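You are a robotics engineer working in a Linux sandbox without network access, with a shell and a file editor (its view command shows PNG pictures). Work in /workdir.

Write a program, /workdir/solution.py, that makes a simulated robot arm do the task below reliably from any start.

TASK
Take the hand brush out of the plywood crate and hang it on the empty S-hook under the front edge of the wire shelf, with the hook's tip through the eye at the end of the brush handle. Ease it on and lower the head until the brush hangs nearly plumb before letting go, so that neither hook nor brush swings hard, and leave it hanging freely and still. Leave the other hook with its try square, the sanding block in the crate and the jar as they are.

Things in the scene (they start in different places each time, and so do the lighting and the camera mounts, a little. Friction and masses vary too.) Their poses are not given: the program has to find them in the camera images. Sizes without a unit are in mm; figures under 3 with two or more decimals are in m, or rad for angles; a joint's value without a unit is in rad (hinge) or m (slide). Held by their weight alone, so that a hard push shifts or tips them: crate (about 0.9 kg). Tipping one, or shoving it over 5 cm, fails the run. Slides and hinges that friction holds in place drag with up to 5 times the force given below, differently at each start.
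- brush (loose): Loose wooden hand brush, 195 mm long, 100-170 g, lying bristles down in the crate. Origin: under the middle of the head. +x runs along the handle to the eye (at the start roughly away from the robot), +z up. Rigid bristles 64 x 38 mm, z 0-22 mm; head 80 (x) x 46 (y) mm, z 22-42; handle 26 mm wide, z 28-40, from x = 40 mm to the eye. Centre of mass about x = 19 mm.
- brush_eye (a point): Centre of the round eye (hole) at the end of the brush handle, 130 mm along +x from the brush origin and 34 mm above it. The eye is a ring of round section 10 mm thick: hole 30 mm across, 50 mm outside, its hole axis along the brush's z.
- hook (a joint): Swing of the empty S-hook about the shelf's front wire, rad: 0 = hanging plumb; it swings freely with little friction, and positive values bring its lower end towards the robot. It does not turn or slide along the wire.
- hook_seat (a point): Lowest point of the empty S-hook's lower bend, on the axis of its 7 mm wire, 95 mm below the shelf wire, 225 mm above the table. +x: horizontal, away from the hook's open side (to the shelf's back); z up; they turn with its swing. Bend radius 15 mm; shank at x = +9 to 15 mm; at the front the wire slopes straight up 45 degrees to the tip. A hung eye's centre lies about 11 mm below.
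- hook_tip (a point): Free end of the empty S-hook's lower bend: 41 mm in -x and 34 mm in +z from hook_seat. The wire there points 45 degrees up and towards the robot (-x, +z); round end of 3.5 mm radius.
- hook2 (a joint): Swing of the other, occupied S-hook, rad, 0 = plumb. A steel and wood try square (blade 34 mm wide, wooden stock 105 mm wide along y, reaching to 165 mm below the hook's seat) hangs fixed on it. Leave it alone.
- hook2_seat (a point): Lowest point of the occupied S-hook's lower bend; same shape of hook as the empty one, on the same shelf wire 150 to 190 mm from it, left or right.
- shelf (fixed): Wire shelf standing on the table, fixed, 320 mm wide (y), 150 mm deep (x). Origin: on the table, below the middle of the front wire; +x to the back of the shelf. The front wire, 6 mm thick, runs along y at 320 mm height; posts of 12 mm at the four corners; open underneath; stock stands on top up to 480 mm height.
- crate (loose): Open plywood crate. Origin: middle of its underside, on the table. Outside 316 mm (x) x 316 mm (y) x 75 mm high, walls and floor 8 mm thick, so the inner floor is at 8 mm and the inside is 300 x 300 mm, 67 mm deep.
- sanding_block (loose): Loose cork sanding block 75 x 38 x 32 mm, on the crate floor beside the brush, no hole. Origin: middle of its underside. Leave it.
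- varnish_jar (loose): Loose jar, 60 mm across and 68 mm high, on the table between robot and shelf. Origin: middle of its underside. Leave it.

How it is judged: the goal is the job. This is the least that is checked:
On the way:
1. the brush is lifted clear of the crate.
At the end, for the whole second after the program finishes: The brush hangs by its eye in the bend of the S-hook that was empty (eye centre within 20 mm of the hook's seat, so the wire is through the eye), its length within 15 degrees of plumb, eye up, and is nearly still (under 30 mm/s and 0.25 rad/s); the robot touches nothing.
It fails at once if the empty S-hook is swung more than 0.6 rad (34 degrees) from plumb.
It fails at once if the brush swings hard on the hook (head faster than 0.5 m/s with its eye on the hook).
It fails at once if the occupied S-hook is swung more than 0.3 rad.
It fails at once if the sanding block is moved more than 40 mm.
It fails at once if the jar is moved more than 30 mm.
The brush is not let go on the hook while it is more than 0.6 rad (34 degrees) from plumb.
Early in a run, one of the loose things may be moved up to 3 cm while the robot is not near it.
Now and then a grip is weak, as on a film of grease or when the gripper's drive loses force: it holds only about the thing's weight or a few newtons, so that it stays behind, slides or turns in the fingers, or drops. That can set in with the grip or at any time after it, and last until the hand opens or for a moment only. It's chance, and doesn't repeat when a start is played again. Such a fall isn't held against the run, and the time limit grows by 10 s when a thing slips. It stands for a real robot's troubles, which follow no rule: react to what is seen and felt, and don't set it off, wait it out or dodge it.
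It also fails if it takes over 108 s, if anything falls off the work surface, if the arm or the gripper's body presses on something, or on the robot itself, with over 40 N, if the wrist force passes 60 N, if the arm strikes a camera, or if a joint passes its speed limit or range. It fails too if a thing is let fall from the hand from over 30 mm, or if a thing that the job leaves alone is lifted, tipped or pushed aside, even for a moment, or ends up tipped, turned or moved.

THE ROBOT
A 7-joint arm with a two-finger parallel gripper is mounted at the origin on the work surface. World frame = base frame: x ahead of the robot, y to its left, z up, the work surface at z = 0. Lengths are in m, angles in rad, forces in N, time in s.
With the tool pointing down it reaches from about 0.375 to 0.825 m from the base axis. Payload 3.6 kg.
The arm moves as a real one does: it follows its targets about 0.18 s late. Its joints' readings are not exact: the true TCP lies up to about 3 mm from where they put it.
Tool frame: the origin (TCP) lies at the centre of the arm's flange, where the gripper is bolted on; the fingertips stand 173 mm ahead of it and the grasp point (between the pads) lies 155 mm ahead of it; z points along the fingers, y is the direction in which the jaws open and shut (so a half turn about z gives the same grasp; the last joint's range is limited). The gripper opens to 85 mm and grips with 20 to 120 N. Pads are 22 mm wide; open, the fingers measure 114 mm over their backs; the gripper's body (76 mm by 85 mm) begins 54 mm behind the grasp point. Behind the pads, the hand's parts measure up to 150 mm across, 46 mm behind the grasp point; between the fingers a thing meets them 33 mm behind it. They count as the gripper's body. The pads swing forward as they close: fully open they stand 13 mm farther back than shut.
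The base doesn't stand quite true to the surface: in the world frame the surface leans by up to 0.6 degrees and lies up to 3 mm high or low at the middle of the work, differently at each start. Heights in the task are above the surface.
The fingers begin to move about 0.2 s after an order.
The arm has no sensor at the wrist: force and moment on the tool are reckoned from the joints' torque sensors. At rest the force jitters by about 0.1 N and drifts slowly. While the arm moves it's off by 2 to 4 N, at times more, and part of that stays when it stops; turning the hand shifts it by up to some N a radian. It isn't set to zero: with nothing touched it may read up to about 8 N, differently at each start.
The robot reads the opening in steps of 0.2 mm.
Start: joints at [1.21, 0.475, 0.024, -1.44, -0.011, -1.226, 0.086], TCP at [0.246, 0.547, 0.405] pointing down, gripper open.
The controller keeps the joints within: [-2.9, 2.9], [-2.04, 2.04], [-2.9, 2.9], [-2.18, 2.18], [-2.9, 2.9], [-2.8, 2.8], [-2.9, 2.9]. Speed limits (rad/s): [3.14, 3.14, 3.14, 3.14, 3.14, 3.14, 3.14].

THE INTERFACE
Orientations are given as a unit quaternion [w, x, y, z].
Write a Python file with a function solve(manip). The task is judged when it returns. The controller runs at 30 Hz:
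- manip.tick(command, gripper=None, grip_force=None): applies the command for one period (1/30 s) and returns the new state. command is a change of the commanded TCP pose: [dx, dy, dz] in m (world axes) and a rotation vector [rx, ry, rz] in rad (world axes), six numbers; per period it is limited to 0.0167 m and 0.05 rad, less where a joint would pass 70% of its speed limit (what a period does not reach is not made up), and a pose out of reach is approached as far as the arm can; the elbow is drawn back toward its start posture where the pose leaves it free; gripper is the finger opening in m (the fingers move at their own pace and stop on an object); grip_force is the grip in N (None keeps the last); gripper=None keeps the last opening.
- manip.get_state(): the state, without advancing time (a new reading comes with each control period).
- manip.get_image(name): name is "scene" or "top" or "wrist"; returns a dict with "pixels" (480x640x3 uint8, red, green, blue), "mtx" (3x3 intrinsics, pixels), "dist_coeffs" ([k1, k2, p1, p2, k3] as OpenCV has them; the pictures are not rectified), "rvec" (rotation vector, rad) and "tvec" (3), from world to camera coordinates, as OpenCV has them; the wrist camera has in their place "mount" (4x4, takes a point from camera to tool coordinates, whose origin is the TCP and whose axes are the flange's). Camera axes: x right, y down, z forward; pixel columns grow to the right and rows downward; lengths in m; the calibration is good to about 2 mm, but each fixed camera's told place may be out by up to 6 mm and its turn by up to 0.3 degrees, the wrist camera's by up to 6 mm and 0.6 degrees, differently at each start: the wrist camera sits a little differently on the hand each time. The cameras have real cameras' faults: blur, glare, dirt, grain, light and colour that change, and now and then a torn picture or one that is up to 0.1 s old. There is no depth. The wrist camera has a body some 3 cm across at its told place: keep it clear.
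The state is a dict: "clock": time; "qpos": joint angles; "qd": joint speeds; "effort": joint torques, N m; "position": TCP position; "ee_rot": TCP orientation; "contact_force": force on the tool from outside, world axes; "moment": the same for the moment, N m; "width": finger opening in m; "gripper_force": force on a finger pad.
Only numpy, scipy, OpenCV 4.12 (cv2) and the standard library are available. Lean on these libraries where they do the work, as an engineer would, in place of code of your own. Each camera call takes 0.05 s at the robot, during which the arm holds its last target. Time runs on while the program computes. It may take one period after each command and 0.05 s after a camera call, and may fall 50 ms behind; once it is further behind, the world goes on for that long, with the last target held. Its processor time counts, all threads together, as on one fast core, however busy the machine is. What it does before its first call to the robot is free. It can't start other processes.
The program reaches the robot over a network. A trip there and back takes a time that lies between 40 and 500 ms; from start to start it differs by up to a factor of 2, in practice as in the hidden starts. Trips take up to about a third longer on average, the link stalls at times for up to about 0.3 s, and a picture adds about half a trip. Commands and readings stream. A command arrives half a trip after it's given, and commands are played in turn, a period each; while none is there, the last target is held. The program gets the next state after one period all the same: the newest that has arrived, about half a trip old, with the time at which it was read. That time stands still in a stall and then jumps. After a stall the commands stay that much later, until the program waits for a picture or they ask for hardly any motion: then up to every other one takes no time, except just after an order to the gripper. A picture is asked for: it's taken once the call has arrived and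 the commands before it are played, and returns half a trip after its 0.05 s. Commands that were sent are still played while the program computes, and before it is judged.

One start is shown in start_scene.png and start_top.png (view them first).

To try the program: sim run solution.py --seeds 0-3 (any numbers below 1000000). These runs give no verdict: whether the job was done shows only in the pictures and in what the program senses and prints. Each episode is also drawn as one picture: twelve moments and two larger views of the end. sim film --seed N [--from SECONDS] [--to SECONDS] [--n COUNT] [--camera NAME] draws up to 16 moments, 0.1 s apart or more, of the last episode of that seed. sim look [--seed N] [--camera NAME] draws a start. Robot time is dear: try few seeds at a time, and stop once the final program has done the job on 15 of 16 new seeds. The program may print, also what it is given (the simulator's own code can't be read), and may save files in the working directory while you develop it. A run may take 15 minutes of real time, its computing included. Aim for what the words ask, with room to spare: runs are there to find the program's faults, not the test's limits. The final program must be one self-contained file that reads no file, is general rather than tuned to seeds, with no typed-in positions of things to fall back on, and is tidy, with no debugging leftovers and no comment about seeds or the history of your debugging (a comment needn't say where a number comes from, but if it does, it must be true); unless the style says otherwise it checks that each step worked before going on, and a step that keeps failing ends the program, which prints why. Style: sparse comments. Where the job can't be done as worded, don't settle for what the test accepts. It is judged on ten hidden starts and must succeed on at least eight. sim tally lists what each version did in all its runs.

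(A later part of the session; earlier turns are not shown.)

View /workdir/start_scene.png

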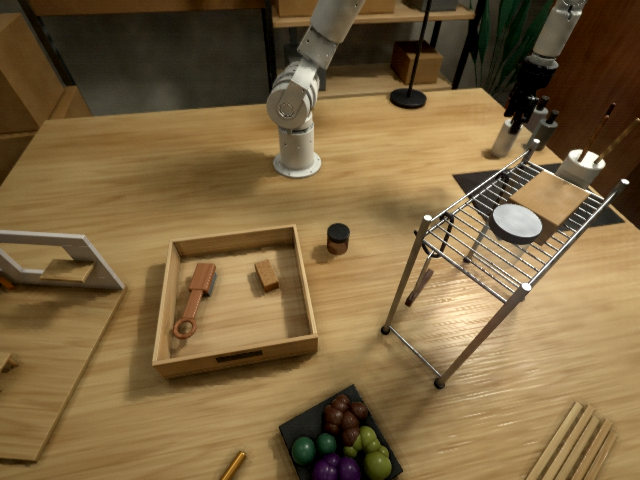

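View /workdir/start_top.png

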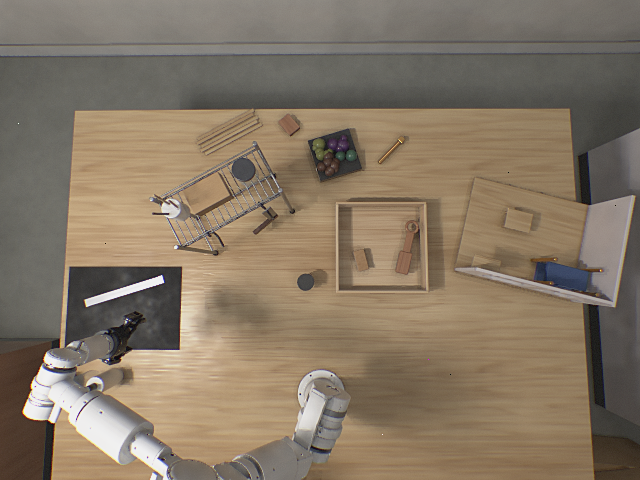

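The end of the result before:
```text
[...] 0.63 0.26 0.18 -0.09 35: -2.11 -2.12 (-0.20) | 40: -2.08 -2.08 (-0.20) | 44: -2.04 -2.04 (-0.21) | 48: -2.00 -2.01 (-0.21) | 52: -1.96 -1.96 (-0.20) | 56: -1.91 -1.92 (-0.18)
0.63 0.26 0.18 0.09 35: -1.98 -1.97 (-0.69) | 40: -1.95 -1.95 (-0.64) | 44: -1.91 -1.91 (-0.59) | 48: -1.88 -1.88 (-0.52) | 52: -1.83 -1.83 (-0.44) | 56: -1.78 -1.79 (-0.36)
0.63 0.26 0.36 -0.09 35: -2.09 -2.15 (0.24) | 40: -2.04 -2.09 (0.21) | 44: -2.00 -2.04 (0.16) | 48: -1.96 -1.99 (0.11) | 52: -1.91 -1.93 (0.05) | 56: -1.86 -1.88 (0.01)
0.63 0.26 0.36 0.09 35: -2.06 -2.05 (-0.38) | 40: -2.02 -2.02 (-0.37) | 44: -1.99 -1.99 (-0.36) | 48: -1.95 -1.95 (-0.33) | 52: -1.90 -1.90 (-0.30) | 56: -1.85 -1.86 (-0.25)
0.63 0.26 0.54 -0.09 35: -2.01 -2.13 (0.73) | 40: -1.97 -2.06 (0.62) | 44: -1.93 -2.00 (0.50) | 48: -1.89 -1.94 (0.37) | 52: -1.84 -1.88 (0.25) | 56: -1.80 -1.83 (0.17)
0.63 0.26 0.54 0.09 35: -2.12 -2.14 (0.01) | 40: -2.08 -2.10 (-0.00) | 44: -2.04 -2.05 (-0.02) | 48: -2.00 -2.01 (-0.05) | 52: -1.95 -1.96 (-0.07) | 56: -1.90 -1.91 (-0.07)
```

```bash
cd /workdir/dev; cat > edges.py <<'E'
from base import *

def unit(v): return v / np.linalg.norm(v, axis=-1, keepdims=True)

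def wire(points, radius):
    p = np.asarray(points, float)
    return np.c_[p, unit(np.gradient(p, axis=0)), np.zeros((len(p), 6)), np.full(len(p), radius)]

def box(lo, hi, radius, gap=.006):
    lo, hi, E, rows = np.add(lo, radius), np.subtract(hi, radius), np.eye(3), []
    for k in range(3):
        i, j = (k + 1) % 3, (k + 2) % 3
        n = max(2, round((hi[k] - lo[k]) / gap))
        for a, sa in ((lo[i], -1), (hi[i], 1)):
            for b, sb in ((lo[j], -1), (hi[j], 1)):
                for c in lo[k] + (np.arange(n) + .5) / n * (hi[k] - lo[k]):
                    rows.append(np.r_[a * E[i] + b * E[j] + c * E[k], E[k], sa * E[i], sb * E[j], radius])
    return np.array(rows)

class Shape:
    def __init__(self, rows, solids=()):
        self.rows, self.solids = np.vstack(rows), solids
    def contour(self, eye):
        r = np.vstack([self.rows] * 2)
        n = unit(np.cross(r[:, 3:6], r[:, :3] - eye))
        n[len(self.rows):] *= -1
        keep = ((n * r[:, 6:9]).sum(1) >= 0) & ((n * r[:, 9:12]).sum(1) >= 0)
        p = r[:, :3] + n * r[:, 12:]
        return p[keep], n[keep]

a=np.radians(np.linspace(-135,0,9))
HOOK=np.vstack([np.linspace((-.041,0,.034),(-.0106,0,.0044),10,endpoint=False),np.c_[.015*np.cos(a),0*a,.015+.015*np.sin(a)],np.linspace((.015,0,.015),(.009,0,.095),17)[1:]])
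E
cat > t2.py <<'E'
from edges import *
from u import rec,tile
d=rec('p2_0')
def tool(s): return pose(s['position'],Rotation.from_quat(np.roll(s['ee_rot'],-1)).as_rotvec())
V=[View(im,tool(s) if n=='wrist' else None) for n,im,s,_ in d['im']]
S=find_shelf(V[:2])
L=[]
for v in V[3:8]:
    a=v.pixels.copy()
    P=[apply(S@shift(0,y,.225),HOOK) for y in (-.085,.09)]+[apply(S,[[x,y,z] for x in (0,.15) for y in (-.16,.16) for z in np.arange(0,.33,.02)])]+[apply(S,[[0,.09+y,.075] for y in np.arange(-.02,.09,.01)])]
    for u in v.project(np.vstack(P)): cv2.circle(a,tuple(u.round().astype(int)),1,(0,255,0),-1)
    L.append(a)
tile(L,3,'a.png')
tile([cv2.resize(V[10].pixels[:300,220:520],None,fx=3,fy=3,interpolation=2),cv2.resize(V[8].pixels[10:310,180:480],None,fx=3,fy=3,interpolation=2)],2,'b.png')
E
python3 t2.py
```

View /workdir/pics/a.png

View /workdir/pics/b.png

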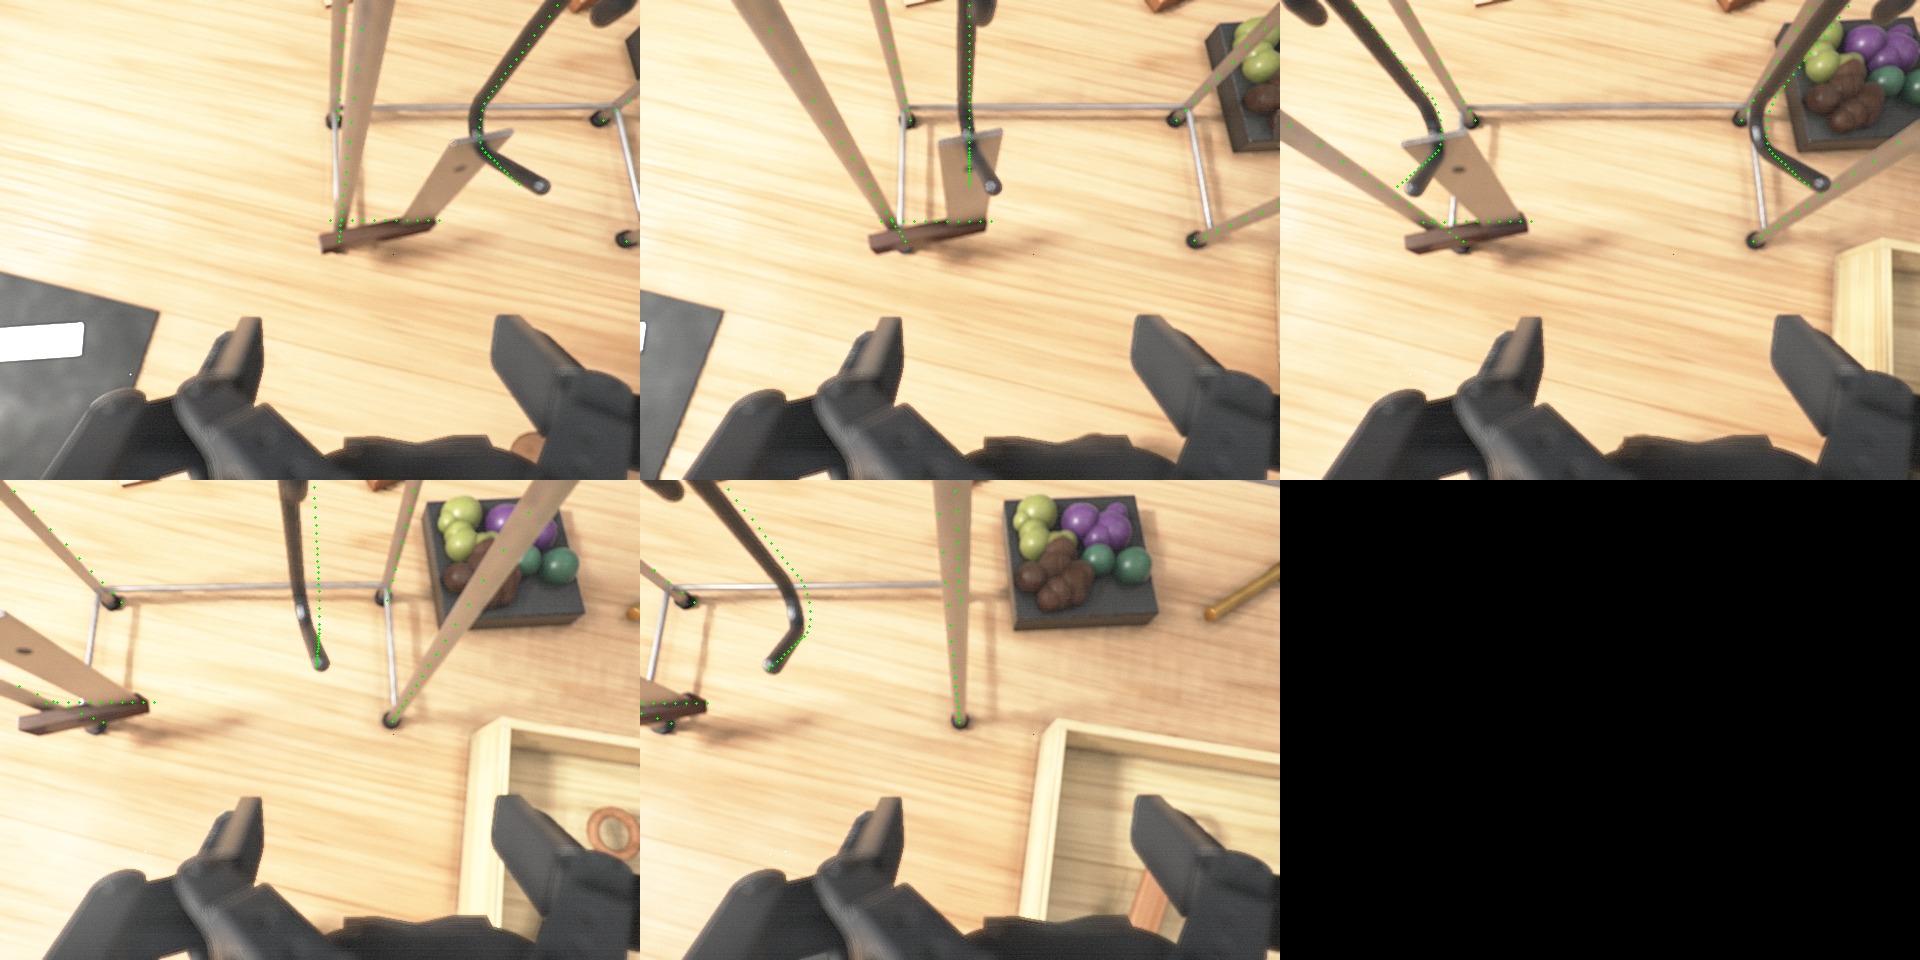

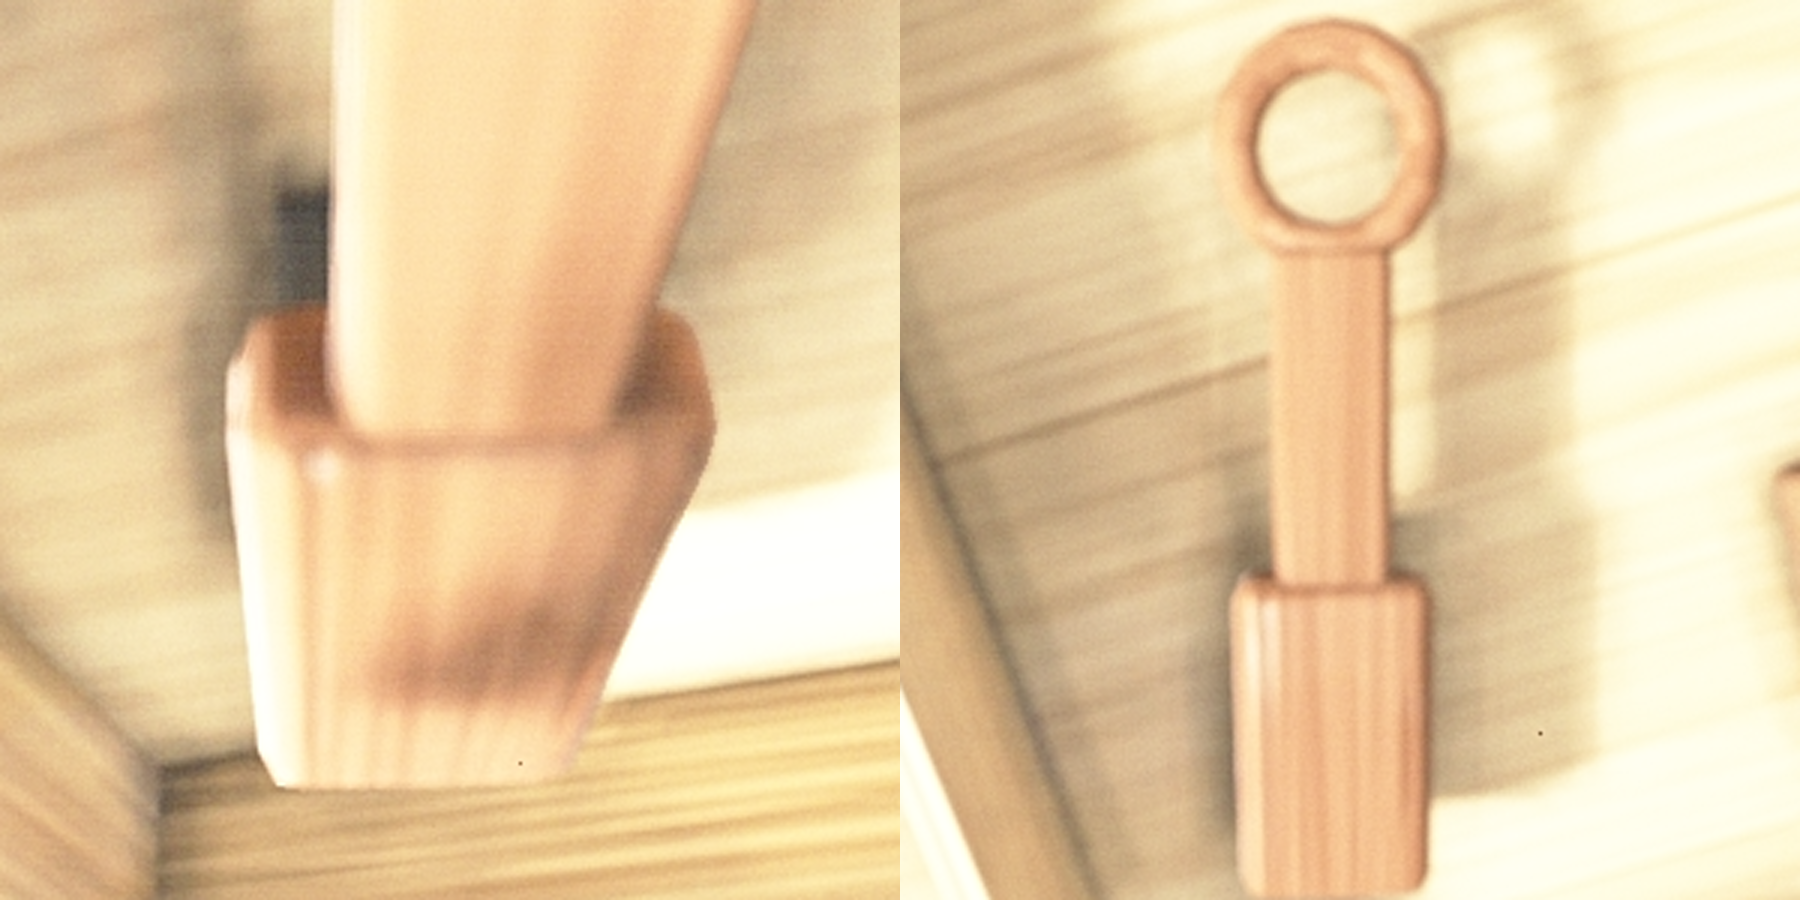

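```bash
cd /workdir/dev; cat > p1_vision.py <<'E'
"""Take the hand brush out of the crate and hang it on the empty S-hook."""
from functools import cached_property
from itertools import product

import cv2
import numpy as np
from numpy.linalg import inv, norm
from scipy.optimize import least_squares
from scipy.spatial.transform import Rotation

cv2.setNumThreads(1)
DT = 1 / 30
DEG = np.pi / 180


class Failure(Exception):
    """The job cannot go on."""


class Retry(Exception):
    """A step did not work and may be tried again."""


# ---------------------------------------------------------------- geometry

def pose(p=(0, 0, 0), r=(0, 0, 0)):
    T = np.eye(4)
    T[:3, :3] = cv2.Rodrigues(np.asarray(r, float))[0]
    T[:3, 3] = p
    return T


def shift(x=0, y=0, z=0):
    return pose((x, y, z))


def rolled(angle):
    return pose(r=(angle, 0, 0))


def raised(angle):
    return pose(r=(0, -angle, 0))


def yawed(angle):
    return pose(r=(0, 0, angle))


def apply(T, points):
    return np.asarray(points) @ T[:3, :3].T + T[:3, 3]


def unit(v):
    return v / norm(v, axis=-1, keepdims=True)


def heading(T):
    return np.arctan2(T[1, 0], T[0, 0])


def delta(A, B):
    return np.r_[B[:3, 3] - A[:3, 3], Rotation.from_matrix(B[:3, :3] @ A[:3, :3].T).as_rotvec()]


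def blend(A, B, s):
    d = s * delta(A, B)
    T = pose(r=d[3:]) @ A
    T[:3, 3] = A[:3, 3] + d[:3]
    return T


DOWN = rolled(np.pi)


# ---------------------------------------------------------------- shapes

def wire(points, radius):
    p = np.asarray(points, float)
    return np.c_[p, unit(np.gradient(p, axis=0)), np.zeros((len(p), 6)), np.full(len(p), radius)]


def box(lo, hi, radius, gap=.004):
    lo, hi, axes, rows = np.add(lo, radius), np.subtract(hi, radius), np.eye(3), []
    for k in range(3):
        i, j = (k + 1) % 3, (k + 2) % 3
        n = max(2, round((hi[k] - lo[k]) / gap))
        along = lo[k] + (np.arange(n) + .5) / n * (hi[k] - lo[k])
        for (a, sa), (b, sb), c in product(((lo[i], -1), (hi[i], 1)), ((lo[j], -1), (hi[j], 1)), along):
            rows.append(np.r_[a * axes[i] + b * axes[j] + c * axes[k], axes[k], sa * axes[i], sb * axes[j], radius])
    return np.array(rows)


class Shape:
    """Samples of rounded edges, a row each: centre, tangent, two face normals, radius."""

    def __init__(self, parts, solids=(), dark=False):
        self.rows, self.solids, self.dark = np.vstack(parts * 2), np.array(solids), dark

    def silhouette(self, eye):
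        r = self.rows
        n = unit(np.cross(r[:, 3:6], r[:, :3] - eye))
        n[len(n) // 2:] *= -1
        keep = ((n * r[:, 6:9]).sum(1) >= 0) & ((n * r[:, 9:12]).sum(1) >= 0)
        p, n = (r[:, :3] + n * r[:, 12:])[keep], n[keep]
        ray = p + .001 * n - eye + 1e-12
        for lo, hi in self.solids:
            a, b = (lo + .001 - eye) / ray, (hi - .001 - eye) / ray
            keep = np.minimum(a, b).max(1) > np.maximum(a, b).min(1)
            p, n, ray = p[keep], n[keep], ray[keep]
        return p, n


def arc(radius, start, stop, n):
    a = np.linspace(start, stop, n) * DEG
    return radius * np.c_[np.cos(a), np.sin(a), 0 * a]


EYE = np.array([.130, 0, .034])
CROWN = np.array([.150, 0, .034])  # the part of the ring that rests on the hook
HEAD = ((-.040, -.023, .022), (.040, .023, .042))
HANDLE = ((.036, -.013, .028), (.112, .013, .040))
BRISTLES = ((-.032, -.019, 0), (.032, .019, .024))
BRUSH = Shape([box(*HEAD, .004), box(*HANDLE, .003), box(*BRISTLES, .0005),
               wire(EYE + arc(.020, -175, 175, 30), .005)],
              [HEAD, HANDLE, BRISTLES, ((.106, -.014, .027), (.115, .014, .041))])

HOOK_DROP = .095
SEAT_HEIGHT = .225
HOOK_LINE = np.vstack([np.linspace((-.041, 0, .034), (-.0106, 0, .0044), 14, endpoint=False),
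                       arc(.015, -135, 0, 12)[:, [0, 2, 1]] + (0, 0, .015),
                       np.linspace((.015, 0, .015), (.009, 0, HOOK_DROP), 21)[1:15]])
HOOK = Shape([wire(HOOK_LINE, .0035), wire(HOOK_LINE[0] + arc(1e-5, 120, 240, 7), .0035)], dark=True)
PADS = Shape([rows[rows[:, 2] > .142] for rows in (box((-.011, .0427, .12), (.011, .0502, .16), .0005, .002),
                                                   box((-.011, -.0502, .12), (.011, -.0427, .16), .0005, .002))],
             dark=True)


# ---------------------------------------------------------------- vision

class View:
    """A picture; T takes world to camera coordinates."""

    def __init__(self, image, tool=None, mount=None):
        self.pixels, self.mtx, self.dist = image["pixels"], image["mtx"], image["dist_coeffs"]
        self.tool = tool
        if tool is None:
            self.T = pose(image["tvec"], image["rvec"])
        else:
            self.mount = image["mount"] if mount is None else mount
            self.T = inv(tool @ self.mount)

    def project(self, points, T=None):
        # As cv2.projectPoints, without its Jacobians and safe outside the field of view.
        c = apply(self.T if T is None else T, points)
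        depth = np.maximum(c[..., 2], 1e-3)
        x, y = np.clip(c[..., 0] / depth, -1.15, 1.15), np.clip(c[..., 1] / depth, -.9, .9)
        k1, k2, p1, p2, k3 = self.dist
        r = x * x + y * y
        gain = 1 + r * (k1 + r * (k2 + r * k3))
        u = x * gain + 2 * p1 * x * y + p2 * (r + 2 * x * x)
        v = y * gain + 2 * p2 * x * y + p1 * (r + 2 * y * y)
        return np.stack([u, v], -1) * self.mtx.diagonal()[:2] + self.mtx[:2, 2]

    @cached_property
    def colours(self):
        """Brightness, redness and yellowness, all logarithmic."""
        logs = np.log(cv2.GaussianBlur(self.pixels.astype("f4"), (0, 0), .8) + 12)
        return cv2.transform(logs, np.array([[1 / 3, 1 / 3, 1 / 3], [1, -1, 0], [0, 1, -1]]))

    def thin_dark(self, size):
        kernel = cv2.getStructuringElement(cv2.MORPH_RECT, (size, size))
        return cv2.morphologyEx(self.colours[..., 0], cv2.MORPH_BLACKHAT, kernel)


def sample(image, uv):
    return cv2.remap(image, uv.astype("f4"), None, cv2.INTER_LINEAR, borderMode=cv2.BORDER_REPLICATE)


def find_edges(view, shape, T, reach, last_row):
    """Pairs points of a shape's silhouette with the picture's edges up to `reach` pixels away."""
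    p, n = shape.silhouette(inv(T)[:3, 3])
    uv = view.project(p, T)
    seen = ((uv > 4) & (uv < (635, last_row))).all(1)
    p, uv = p[seen], uv[seen]
    if not len(p):
        return p, uv, uv, np.zeros(0)
    normal = unit(view.project(p + 1e-4 * n[seen], T) - uv)
    steps = np.arange(-reach - 1, reach + 1.1, .5)
    line = uv[:, None] + steps[:, None] * normal[:, None]
    tangent = (normal[:, ::-1] * (1, -1))[:, None]
    profile = np.mean([sample(view.colours, line + k * tangent) for k in (-3, -1.5, 0, 1.5, 3)], 0)
    profile[..., 0] = np.exp(profile[..., 0] - profile[..., 0].max(1, keepdims=True))
    rise = profile[:, 4:] - profile[:, :-4]
    if shape.dark:
        response = rise[..., 0]
    else:
        response = norm(rise * (1, 3, 1.5), axis=2) - 2 * rise[..., 1]
    peaks = np.zeros_like(response)
    mid = response[:, 1:-1]
    peaks[:, 1:-1] = mid * ((mid >= response[:, :-2]) & (mid >= response[:, 2:]) & (mid > 0))
    steps = steps[2:-2]
    best = (np.sqrt(peaks) * np.exp(-.5 * (steps / reach) ** 2)).argmax(1)
    strength = peaks[np.arange(len(p)), best]
    weight = np.clip(strength / (.08 if shape.dark else .03) - .2, 0, 1)
    return p, uv + steps[best, None] * normal, normal, weight


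def fit_shape(shape, views, place, sigma, reaches=(14, 8, 5), last_row=475):
    """Fits x so that place(x, view), shape to camera, lies on the edges. Returns x and the share that does."""
    sigma = np.asarray(sigma)

    def misses(z):
        return np.concatenate([((v.project(p, place(z * sigma, v)) - uv) * normal).sum(1)
                               for v, (p, uv, normal, _) in zip(views, edges)])

    def residuals(z):
        e = misses(z)
        return np.r_[.5 * weight * e / np.sqrt(1 + (3 * e / reach) ** 2), z]

    z = np.zeros(len(sigma))
    for reach in reaches:
        edges = [find_edges(v, shape, place(z * sigma, v), reach, 475 if v.tool is None else last_row)
                 for v in views]
        weight = np.concatenate([e[3] for e in edges])
        if len(weight) < 20:
            return z * sigma, 0.
        z = least_squares(residuals, z, max_nfev=8).x
    return z * sigma, float(np.mean(weight * (abs(misses(z)) < 1.5)))


def fit_pose(shape, views, guess, sigma, about=(0, 0, 0), **options):
    before, after = guess @ pose(about), inv(pose(about))
    x, quality = fit_shape(shape, views, lambda x, v: v.T @ before @ pose(x[:3], x[3:]) @ after, sigma, **options)
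    return before @ pose(x[:3], x[3:]) @ after, quality


def plane(lo, hi, z, cell):
    x, y = np.meshgrid(np.arange(lo[0], hi[0], cell), np.arange(lo[1], hi[1], cell), indexing="ij")
    return np.stack([x, y, np.full_like(x, z)], -1)


WORKSPACE = np.array([(.25, -.55), (.85, .60)])


def sweep(points, layer, yaws, cell, margin, origin):
    """Slides a flat template over score maps; layer(k, yaw) is the map for point k."""
    found = []
    for yaw in yaws:
        total = 0
        for k, (i, j) in enumerate(np.round(points @ yawed(yaw)[:2, :2].T / cell).astype(int)):
            total = total + layer(k, yaw)[margin + i:i - margin, margin + j:j - margin]
        at = np.unravel_index(total.argmax(), total.shape)
        found.append((total[at] / len(points), *(origin + cell * np.array(at)), yaw))
    score, x, y, yaw = max(found)
    return shift(x, y) @ yawed(yaw), score


def find_shelf(views):
    cell, margin = .004, 57
    maps = []
    for view, size in zip(views, (13, 9)):
        warmth = view.colours[..., 1] + view.colours[..., 2]
        grey = cv2.morphologyEx(warmth, cv2.MORPH_BLACKHAT, np.ones((size, size), "u1"))
        thin = np.minimum(view.thin_dark(size) + grey, .5)
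        maps.append(cv2.GaussianBlur(thin, (0, 0), 1.2) - cv2.GaussianBlur(thin, (0, 0), 6))
    posts = np.array([(0, -.16), (0, .16), (.15, .16), (.15, -.16)])
    rim = np.vstack([np.linspace(posts[i - 1], posts[i], n, endpoint=False) for i, n in enumerate((4, 9, 4, 9))])
    points, layers = [], []
    for z, level in [(z, posts) for z in np.arange(.005, .3, .035)] + [(.32, rim)]:
        grid = plane(WORKSPACE[0] - margin * cell, WORKSPACE[1] + margin * cell, z, cell)
        layers += [sum(sample(m, v.project(grid)) for v, m in zip(views, maps))] * len(level)
        points += list(level)
    return sweep(np.array(points), lambda k, yaw: layers[k], np.arange(-70, 70, 1.) * DEG, cell, margin, WORKSPACE[0])


def find_outline(views, outline, z, yaws, area=WORKSPACE, cell=.003, red=True):
    """Finds a level outline (rows of x, y, direction of the normal) at height z."""
    margin = int(norm(outline[:, :2], axis=1).max() / cell) + 2
    grid = plane(area[0] - margin * cell, area[1] + margin * cell, z, cell)
    directions = arc(1, 0, 345, 24)[:, :2].astype("f4")
    layers = 0
    for view in views:
        uv = view.project(grid)
        flat = cv2.GaussianBlur(sample(view.colours, uv), (0, 0), .8)
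        slope = np.array(np.gradient(flat[..., 1 if red else 0]))
        size = norm(slope, axis=0)
        seen = ((uv > 0) & (uv < (639, 479))).all(2)
        if seen.any():
            along = np.tensordot(directions, seen * slope / (size + 2 * np.median(size[seen]) + 1e-3), 1)
            layers = layers + (-along if red else abs(along)) / len(views)
    return sweep(outline[:, :2], lambda k, yaw: layers[round((outline[k, 2] + yaw) / (15 * DEG)) % 24],
                 yaws, cell, margin, area[0])


def side(start, stop, n):
    """Outline points on a stretch of a polygon that runs anticlockwise."""
    dx, dy = np.subtract(stop, start)
    return np.c_[np.linspace(start, stop, 2 * n + 1)[1::2], np.full(n, np.arctan2(-dx, dy))]


def polygon(corners, gap):
    return np.vstack([side(a, b, max(1, round(norm(np.subtract(b, a)) / gap))) for a, b in zip(corners, corners[1:])])


def circle(x, radius, span, n, inward=False):
    a = np.linspace(-span, span, n) * DEG
    return np.c_[x + radius * np.cos(a), radius * np.sin(a), a + np.pi * inward]


MIDDLE = .057
FLAT_OUTLINE = np.vstack([
    polygon([(.105, .013), (.04, .013), (.04, .023), (-.04, .023), (-.04, -.023), (.04, -.023), (.04, -.013),
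             (.105, -.013)], .01),
    circle(EYE[0], .025, 130, 14), circle(EYE[0], .015, 162, 10, inward=True)]) - (MIDDLE, 0, 0)
RIM_OUTLINE = np.vstack([polygon([(h, h), (-h, h), (-h, -h), (h, -h), (h, h)], .025) for h in (.149, .159)])


def find_crate(views):
    return find_outline(views, RIM_OUTLINE, .075, np.arange(-45, 45, 1.) * DEG, red=False)


def calibrate_mount(view):
    """Corrects the wrist camera's place from where it sees the open pads."""
    fits = []
    for dx, dy in product((-.003, .003), repeat=2):
        start = shift(dx, dy) @ view.mount
        x, quality = fit_shape(PADS, [view], lambda x, v: inv(pose(x) @ start), [.004] * 3, (20, 10, 5))
        fits.append((pose(x) @ start, quality))
    return max(fits, key=lambda f: f[1])


def spot_hooks(view, shelf):
    """Rough poses of the two hooks, the empty one first."""
    dark = cv2.GaussianBlur(np.minimum(view.thin_dark(45), .9), (0, 0), 3)
    dark -= cv2.GaussianBlur(dark, (0, 0), 14)
    ys = np.arange(-.135, .136, .003)
    variants = [shift(dx, 0, SEAT_HEIGHT) @ yawed(a) for dx in np.arange(-.012, .013, .003)
                for a in np.arange(-.4, .41, .1)]
    lines = np.array([apply(T, HOOK_LINE) for T in variants])
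    scores = np.array([sample(dark, view.project(apply(shelf @ shift(y=y), lines))).mean(1) for y in ys])
    best, apart = scores.max(1), ys - ys[:, None]
    pairs = np.where((apart > .14) & (apart < .2), best + best[:, None], -1)
    hooks = []
    for i in np.unravel_index(pairs.argmax(), pairs.shape):
        guess = shelf @ shift(y=ys[i]) @ variants[scores[i].argmax()]
        hooks.append(fit_pose(HOOK, [view], guess, (.005, .005, .002, .003, .01, .15), last_row=290))
    return hooks


def square_evidence(views, hook):
    """How much the place under a hook looks like the try square's dark stock."""
    stocks = np.array([np.linspace((dx, y, z), (dx, y + .07, z), 12) for dx in np.arange(-.016, .017, .004)
                       for y in (-.075, -.035, .005) for z in (.07, .08)])
    return sum(np.percentile(sample(v.thin_dark(11 if v.tool is None else 35), v.project(apply(hook, stocks))),
                             25, axis=1).max() for v in views)


def fit_held(view, held, reaches=(14, 8, 5)):
    """The brush's pose in the tool frame."""
    return fit_pose(BRUSH, [view], view.tool @ held, (.004, .001, .004, .01, .05, .01), about=(-.02, 0, .034),
                    reaches=reaches, last_row=375)
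E
cat > v.py <<'E'
from p1_vision import *
from u import rec,tile,load
import time
def tool(s): return pose(s['position'],Rotation.from_quat(np.roll(s['ee_rot'],-1)).as_rotvec())
def views(d,mount=None): return [View(im,tool(s) if n=='wrist' else None,mount) for n,im,s,_ in d['im']]
def draw(v,shape,T,a=None):
    a=v.pixels.copy() if a is None else a
    p,n=shape.silhouette(inv(v.T@T)[:3,3])
    for u in v.project(p,v.T@T): cv2.circle(a,tuple((u*16).round().astype(int)),16,(0,200,255),-1,cv2.LINE_AA,4)
    return a
def sh(T): return np.r_[T[:3,3]*1e3,Rotation.from_matrix(T[:3,:3]).as_euler('ZYX',degrees=True)].round(1)
E
cat > t3.py <<'E'
from v import *
L=[];M=[]
for i in range(12):
    d=load(i);w=View(d['wrist'],np.eye(4));t=time.time();m,q=calibrate_mount(w);t=time.time()-t;M.append((m-w.mount)[:3,3]*1e3)
    V=[View(d[n]) for n in ('scene','top')]
    S,s=find_shelf(V);C,c=find_crate(V);B,b=find_outline(V,FLAT_OUTLINE,.045,np.arange(0,360,3)*DEG)
    print(i,M[-1].round(1),round(q,2),round(t,2),sh(S)[[0,1,3]],round(s,2),sh(C)[[0,1,3]],round(c,2),sh(inv(C)@B@shift(-MIDDLE))[[0,1,3]],round(b,2))
print(np.mean(M,0),np.std(M,0))
d=rec('p2_0');V=views(d)
for v in V[2:11]:
    m,q=calibrate_mount(v);print((m-v.mount)[:3,3]*1e3,q)
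m=calibrate_mount(V[5])[0];V=views(d,m);S=find_shelf(V[:2])[0]
t=time.time();H=spot_hooks(V[5],S);print(time.time()-t)
for h,q in H: print(sh(inv(S)@h),q,square_evidence([V[5]],h),square_evidence([V[1]],h))
for ids in ([5,6,7],[5,7],[6,7],[5,6]):
    h,q=fit_pose(HOOK,[V[i] for i in ids],H[0][0],(.01,.01,.01,.01,.05,.15),last_row=290);print(ids,sh(inv(S)@h),q)
L=[draw(v,PADS,v.tool,draw(v,HOOK,h)) for v in V[5:8]]
B,b=find_outline([V[8]],FLAT_OUTLINE,.045,np.arange(0,360,3)*DEG);B=B@shift(-MIDDLE,0,.008);print(sh(B),b)
for ids in ([8],[9],[10],[11],[8,10]):
    b,q=fit_pose(BRUSH,[V[i] for i in ids],B,(.01,.01,.01,.01,.01,.05),last_row=310);print(ids,sh(b),q)
L+=[draw(V[i],BRUSH,b) for i in (8,10,11)]
G=inv(V[12].tool)@b;print(sh(inv(G)@shift(z=.155)@DOWN))
for i in (12,13,15,16,17,18,19):
    t=time.time();b,q=fit_held(V[i],G);print(sh(inv(b)@V[i].tool@shift(z=.155)@DOWN),apply(inv(V[i].tool)@b,EYE)*1e3,q,time.time()-t)
    if i in (13,15,18):L.append(draw(V[i],BRUSH,b))
tile(L,3,'a.png')
E
python3 t3.py
```

View /workdir/pics/a.png

```text
0 [ 2.8 -2.2  0.9] 0.7 0.05 [598. 190.  14.] 0.19 [ 496. -226.    4.] 0.66 [-44.8  72.2 -16. ] 0.65
1 [ 2.3  3.7 -0.1] 0.82 0.05 [594. 254.  31.] 0.24 [ 529. -253.   -5.] 0.65 [-50.7 -73.7   8. ] 0.58
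2 [ 4.6 -1.  -1.7] 0.82 0.04 [586. 190.  16.] 0.23 [ 529. -244.    6.] 0.62 [-43.8  71.   -6. ] 0.7
3 [-0.4 -0.5  1.3] 0.84 0.05 [574. 186.  25.] 0.27 [ 526. -223.   -2.] 0.64 [-36.3 -82.7 -16. ] 0.61
4 [-1.3 -0.4 -5. ] 0.79 0.04 [614. 214.  15.] 0.28 [ 526. -205.    4.] 0.68 [-42.   69.2   8. ] 0.74
5 [-4.1 -1.7 -3.5] 0.87 0.04 [610. 234.  19.] 0.28 [ 541. -208.   -1.] 0.64 [-58.8 -70.    1. ] 0.63
6 [-0.1 -2.2  2.8] 0.82 0.04 [598. 198.  21.] 0.26 [ 544. -214.   -5.] 0.66 [-61.  79.   2.] 0.55
7 [0.  1.3 0.5] 0.82 0.04 [598. 242.  17.] 0.28 [ 520. -241.    6.] 0.66 [-49.4  74.6  -9. ] 0.67
8 [1.8 2.  0.2] 0.81 0.04 [594. 246.  28.] 0.24 [ 520. -220.   -3.] 0.69 [-59.8  75.1  15. ] 0.65
9 [-0.  -2.7  0.3] 0.83 0.05 [618. 190.  28.] 0.2 [ 532. -199.   -2.] 0.67 [-43.8  70.4  -7. ] 0.61
10 [ 3.5  3.5 -3.6] 0.87 0.05 [622. 186.  17.] 0.3 [ 538. -214.   -4.] 0.67 [-51.2  71.4 -11. ] 0.72
11 [ 4.7 -1.9 -2.4] 0.82 0.04 [570. 206.  16.] 0.18 [ 508. -268.    2.] 0.63 [-54.6  74.3  16. ] 0.63
[ 1.147 -0.159 -0.86 ] [2.481 2.166 2.24 ]
[ 2.545 -2.105  1.269] 0.6743531823158264
[ 2.844 -2.218  0.658] 0.774193525314331
[ 2.862 -2.232  0.715] 0.7903226017951965
[ 2.84  -2.238  0.498] 0.8044464588165283
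[ 2.807 -2.24   0.641] 0.7936782836914062
[ 2.839 -2.218  0.392] 0.7903226017951965
[ 2.561 -2.203  0.242] 0.5967742204666138
[ 3.134 -2.559  2.49 ] 0.6714169979095459
[ 1.124 -2.21   0.761] 0.6614736914634705
0.05365300178527832
[  5.  -77.9 225.1  13.4   0.3   0. ] 0.9180493354797363 0.28074566 0.109180875
[  3.7  95.2 225.2  12.    0.2   0.1] 0.7119061350822449 0.035354443 0.21687062
[5, 6, 7] [  3.  -75.9 229.4  11.    0.8   0.9] 0.6307868957519531
[5, 7] [  3.  -76.  229.4  11.2   0.8   0.9] 0.9079205989837646
[6, 7] [  7.  -73.3 224.   12.5   0.6   0.8] 0.8634799122810364
[5, 6] [  0.  -74.4 233.5  13.    0.7   0.7] 0.8519166111946106
[ 445.7 -157.1    8.    -9.     0.     0. ] 0.62965524
[8] [ 445.4 -155.7    9.6   -8.9    0.3    0. ] 0.7061804136163645
[9] [ 419.5 -149.7  -14.3  -11.2   -0.1    0. ] 0.7326855447087284
[10] [ 442.6 -156.9    9.    -8.2    0.    -0. ] 0.4517338149347243
[11] [ 448.5 -155.4    9.5  -11.4   -0.1    0. ] 0.675
[8, 10] [ 445.2 -156.5    9.9   -8.6    0.2   -0.1] 0.5821743261125614
[-21.9  -0.   41.3  -3.1  47.9   0. ]
[-19.6   0.2  41.4  -2.4  46.4  -0.2] [108.428  -5.843  51.782] 0.5394097622936751 0.0176694393157959
[-19.2  -0.4  41.2  -2.2  47.9  -0.5] [105.383  -5.321  49.206] 0.5424896108850765 0.017560720443725586
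[-18.1  -0.4  41.8  -2.2  48.   -0.7] [104.738  -4.794  50.089] 0.7272727272727273 0.017521142959594727
[-18.7   0.5  41.6  -3.3  47.5  -0.4] [105.904  -7.291  50.624] 0.5886614180959394 0.01744985580444336
[-20.1  -0.2  41.4  -2.2  47.1  -0.3] [107.477  -5.5    50.082] 0.5432645763638864 0.018548011779785156
[-19.1  -0.4  41.4  -1.8  47.3  -0.1] [106.525  -4.845  50.483] 0.7599925247145137 0.017322301864624023
[-20.2  -0.1  41.3  -3.1  47.8  -0.2] [106.076  -7.872  48.762] 0.6776433779133998 0.018316268920898438
```

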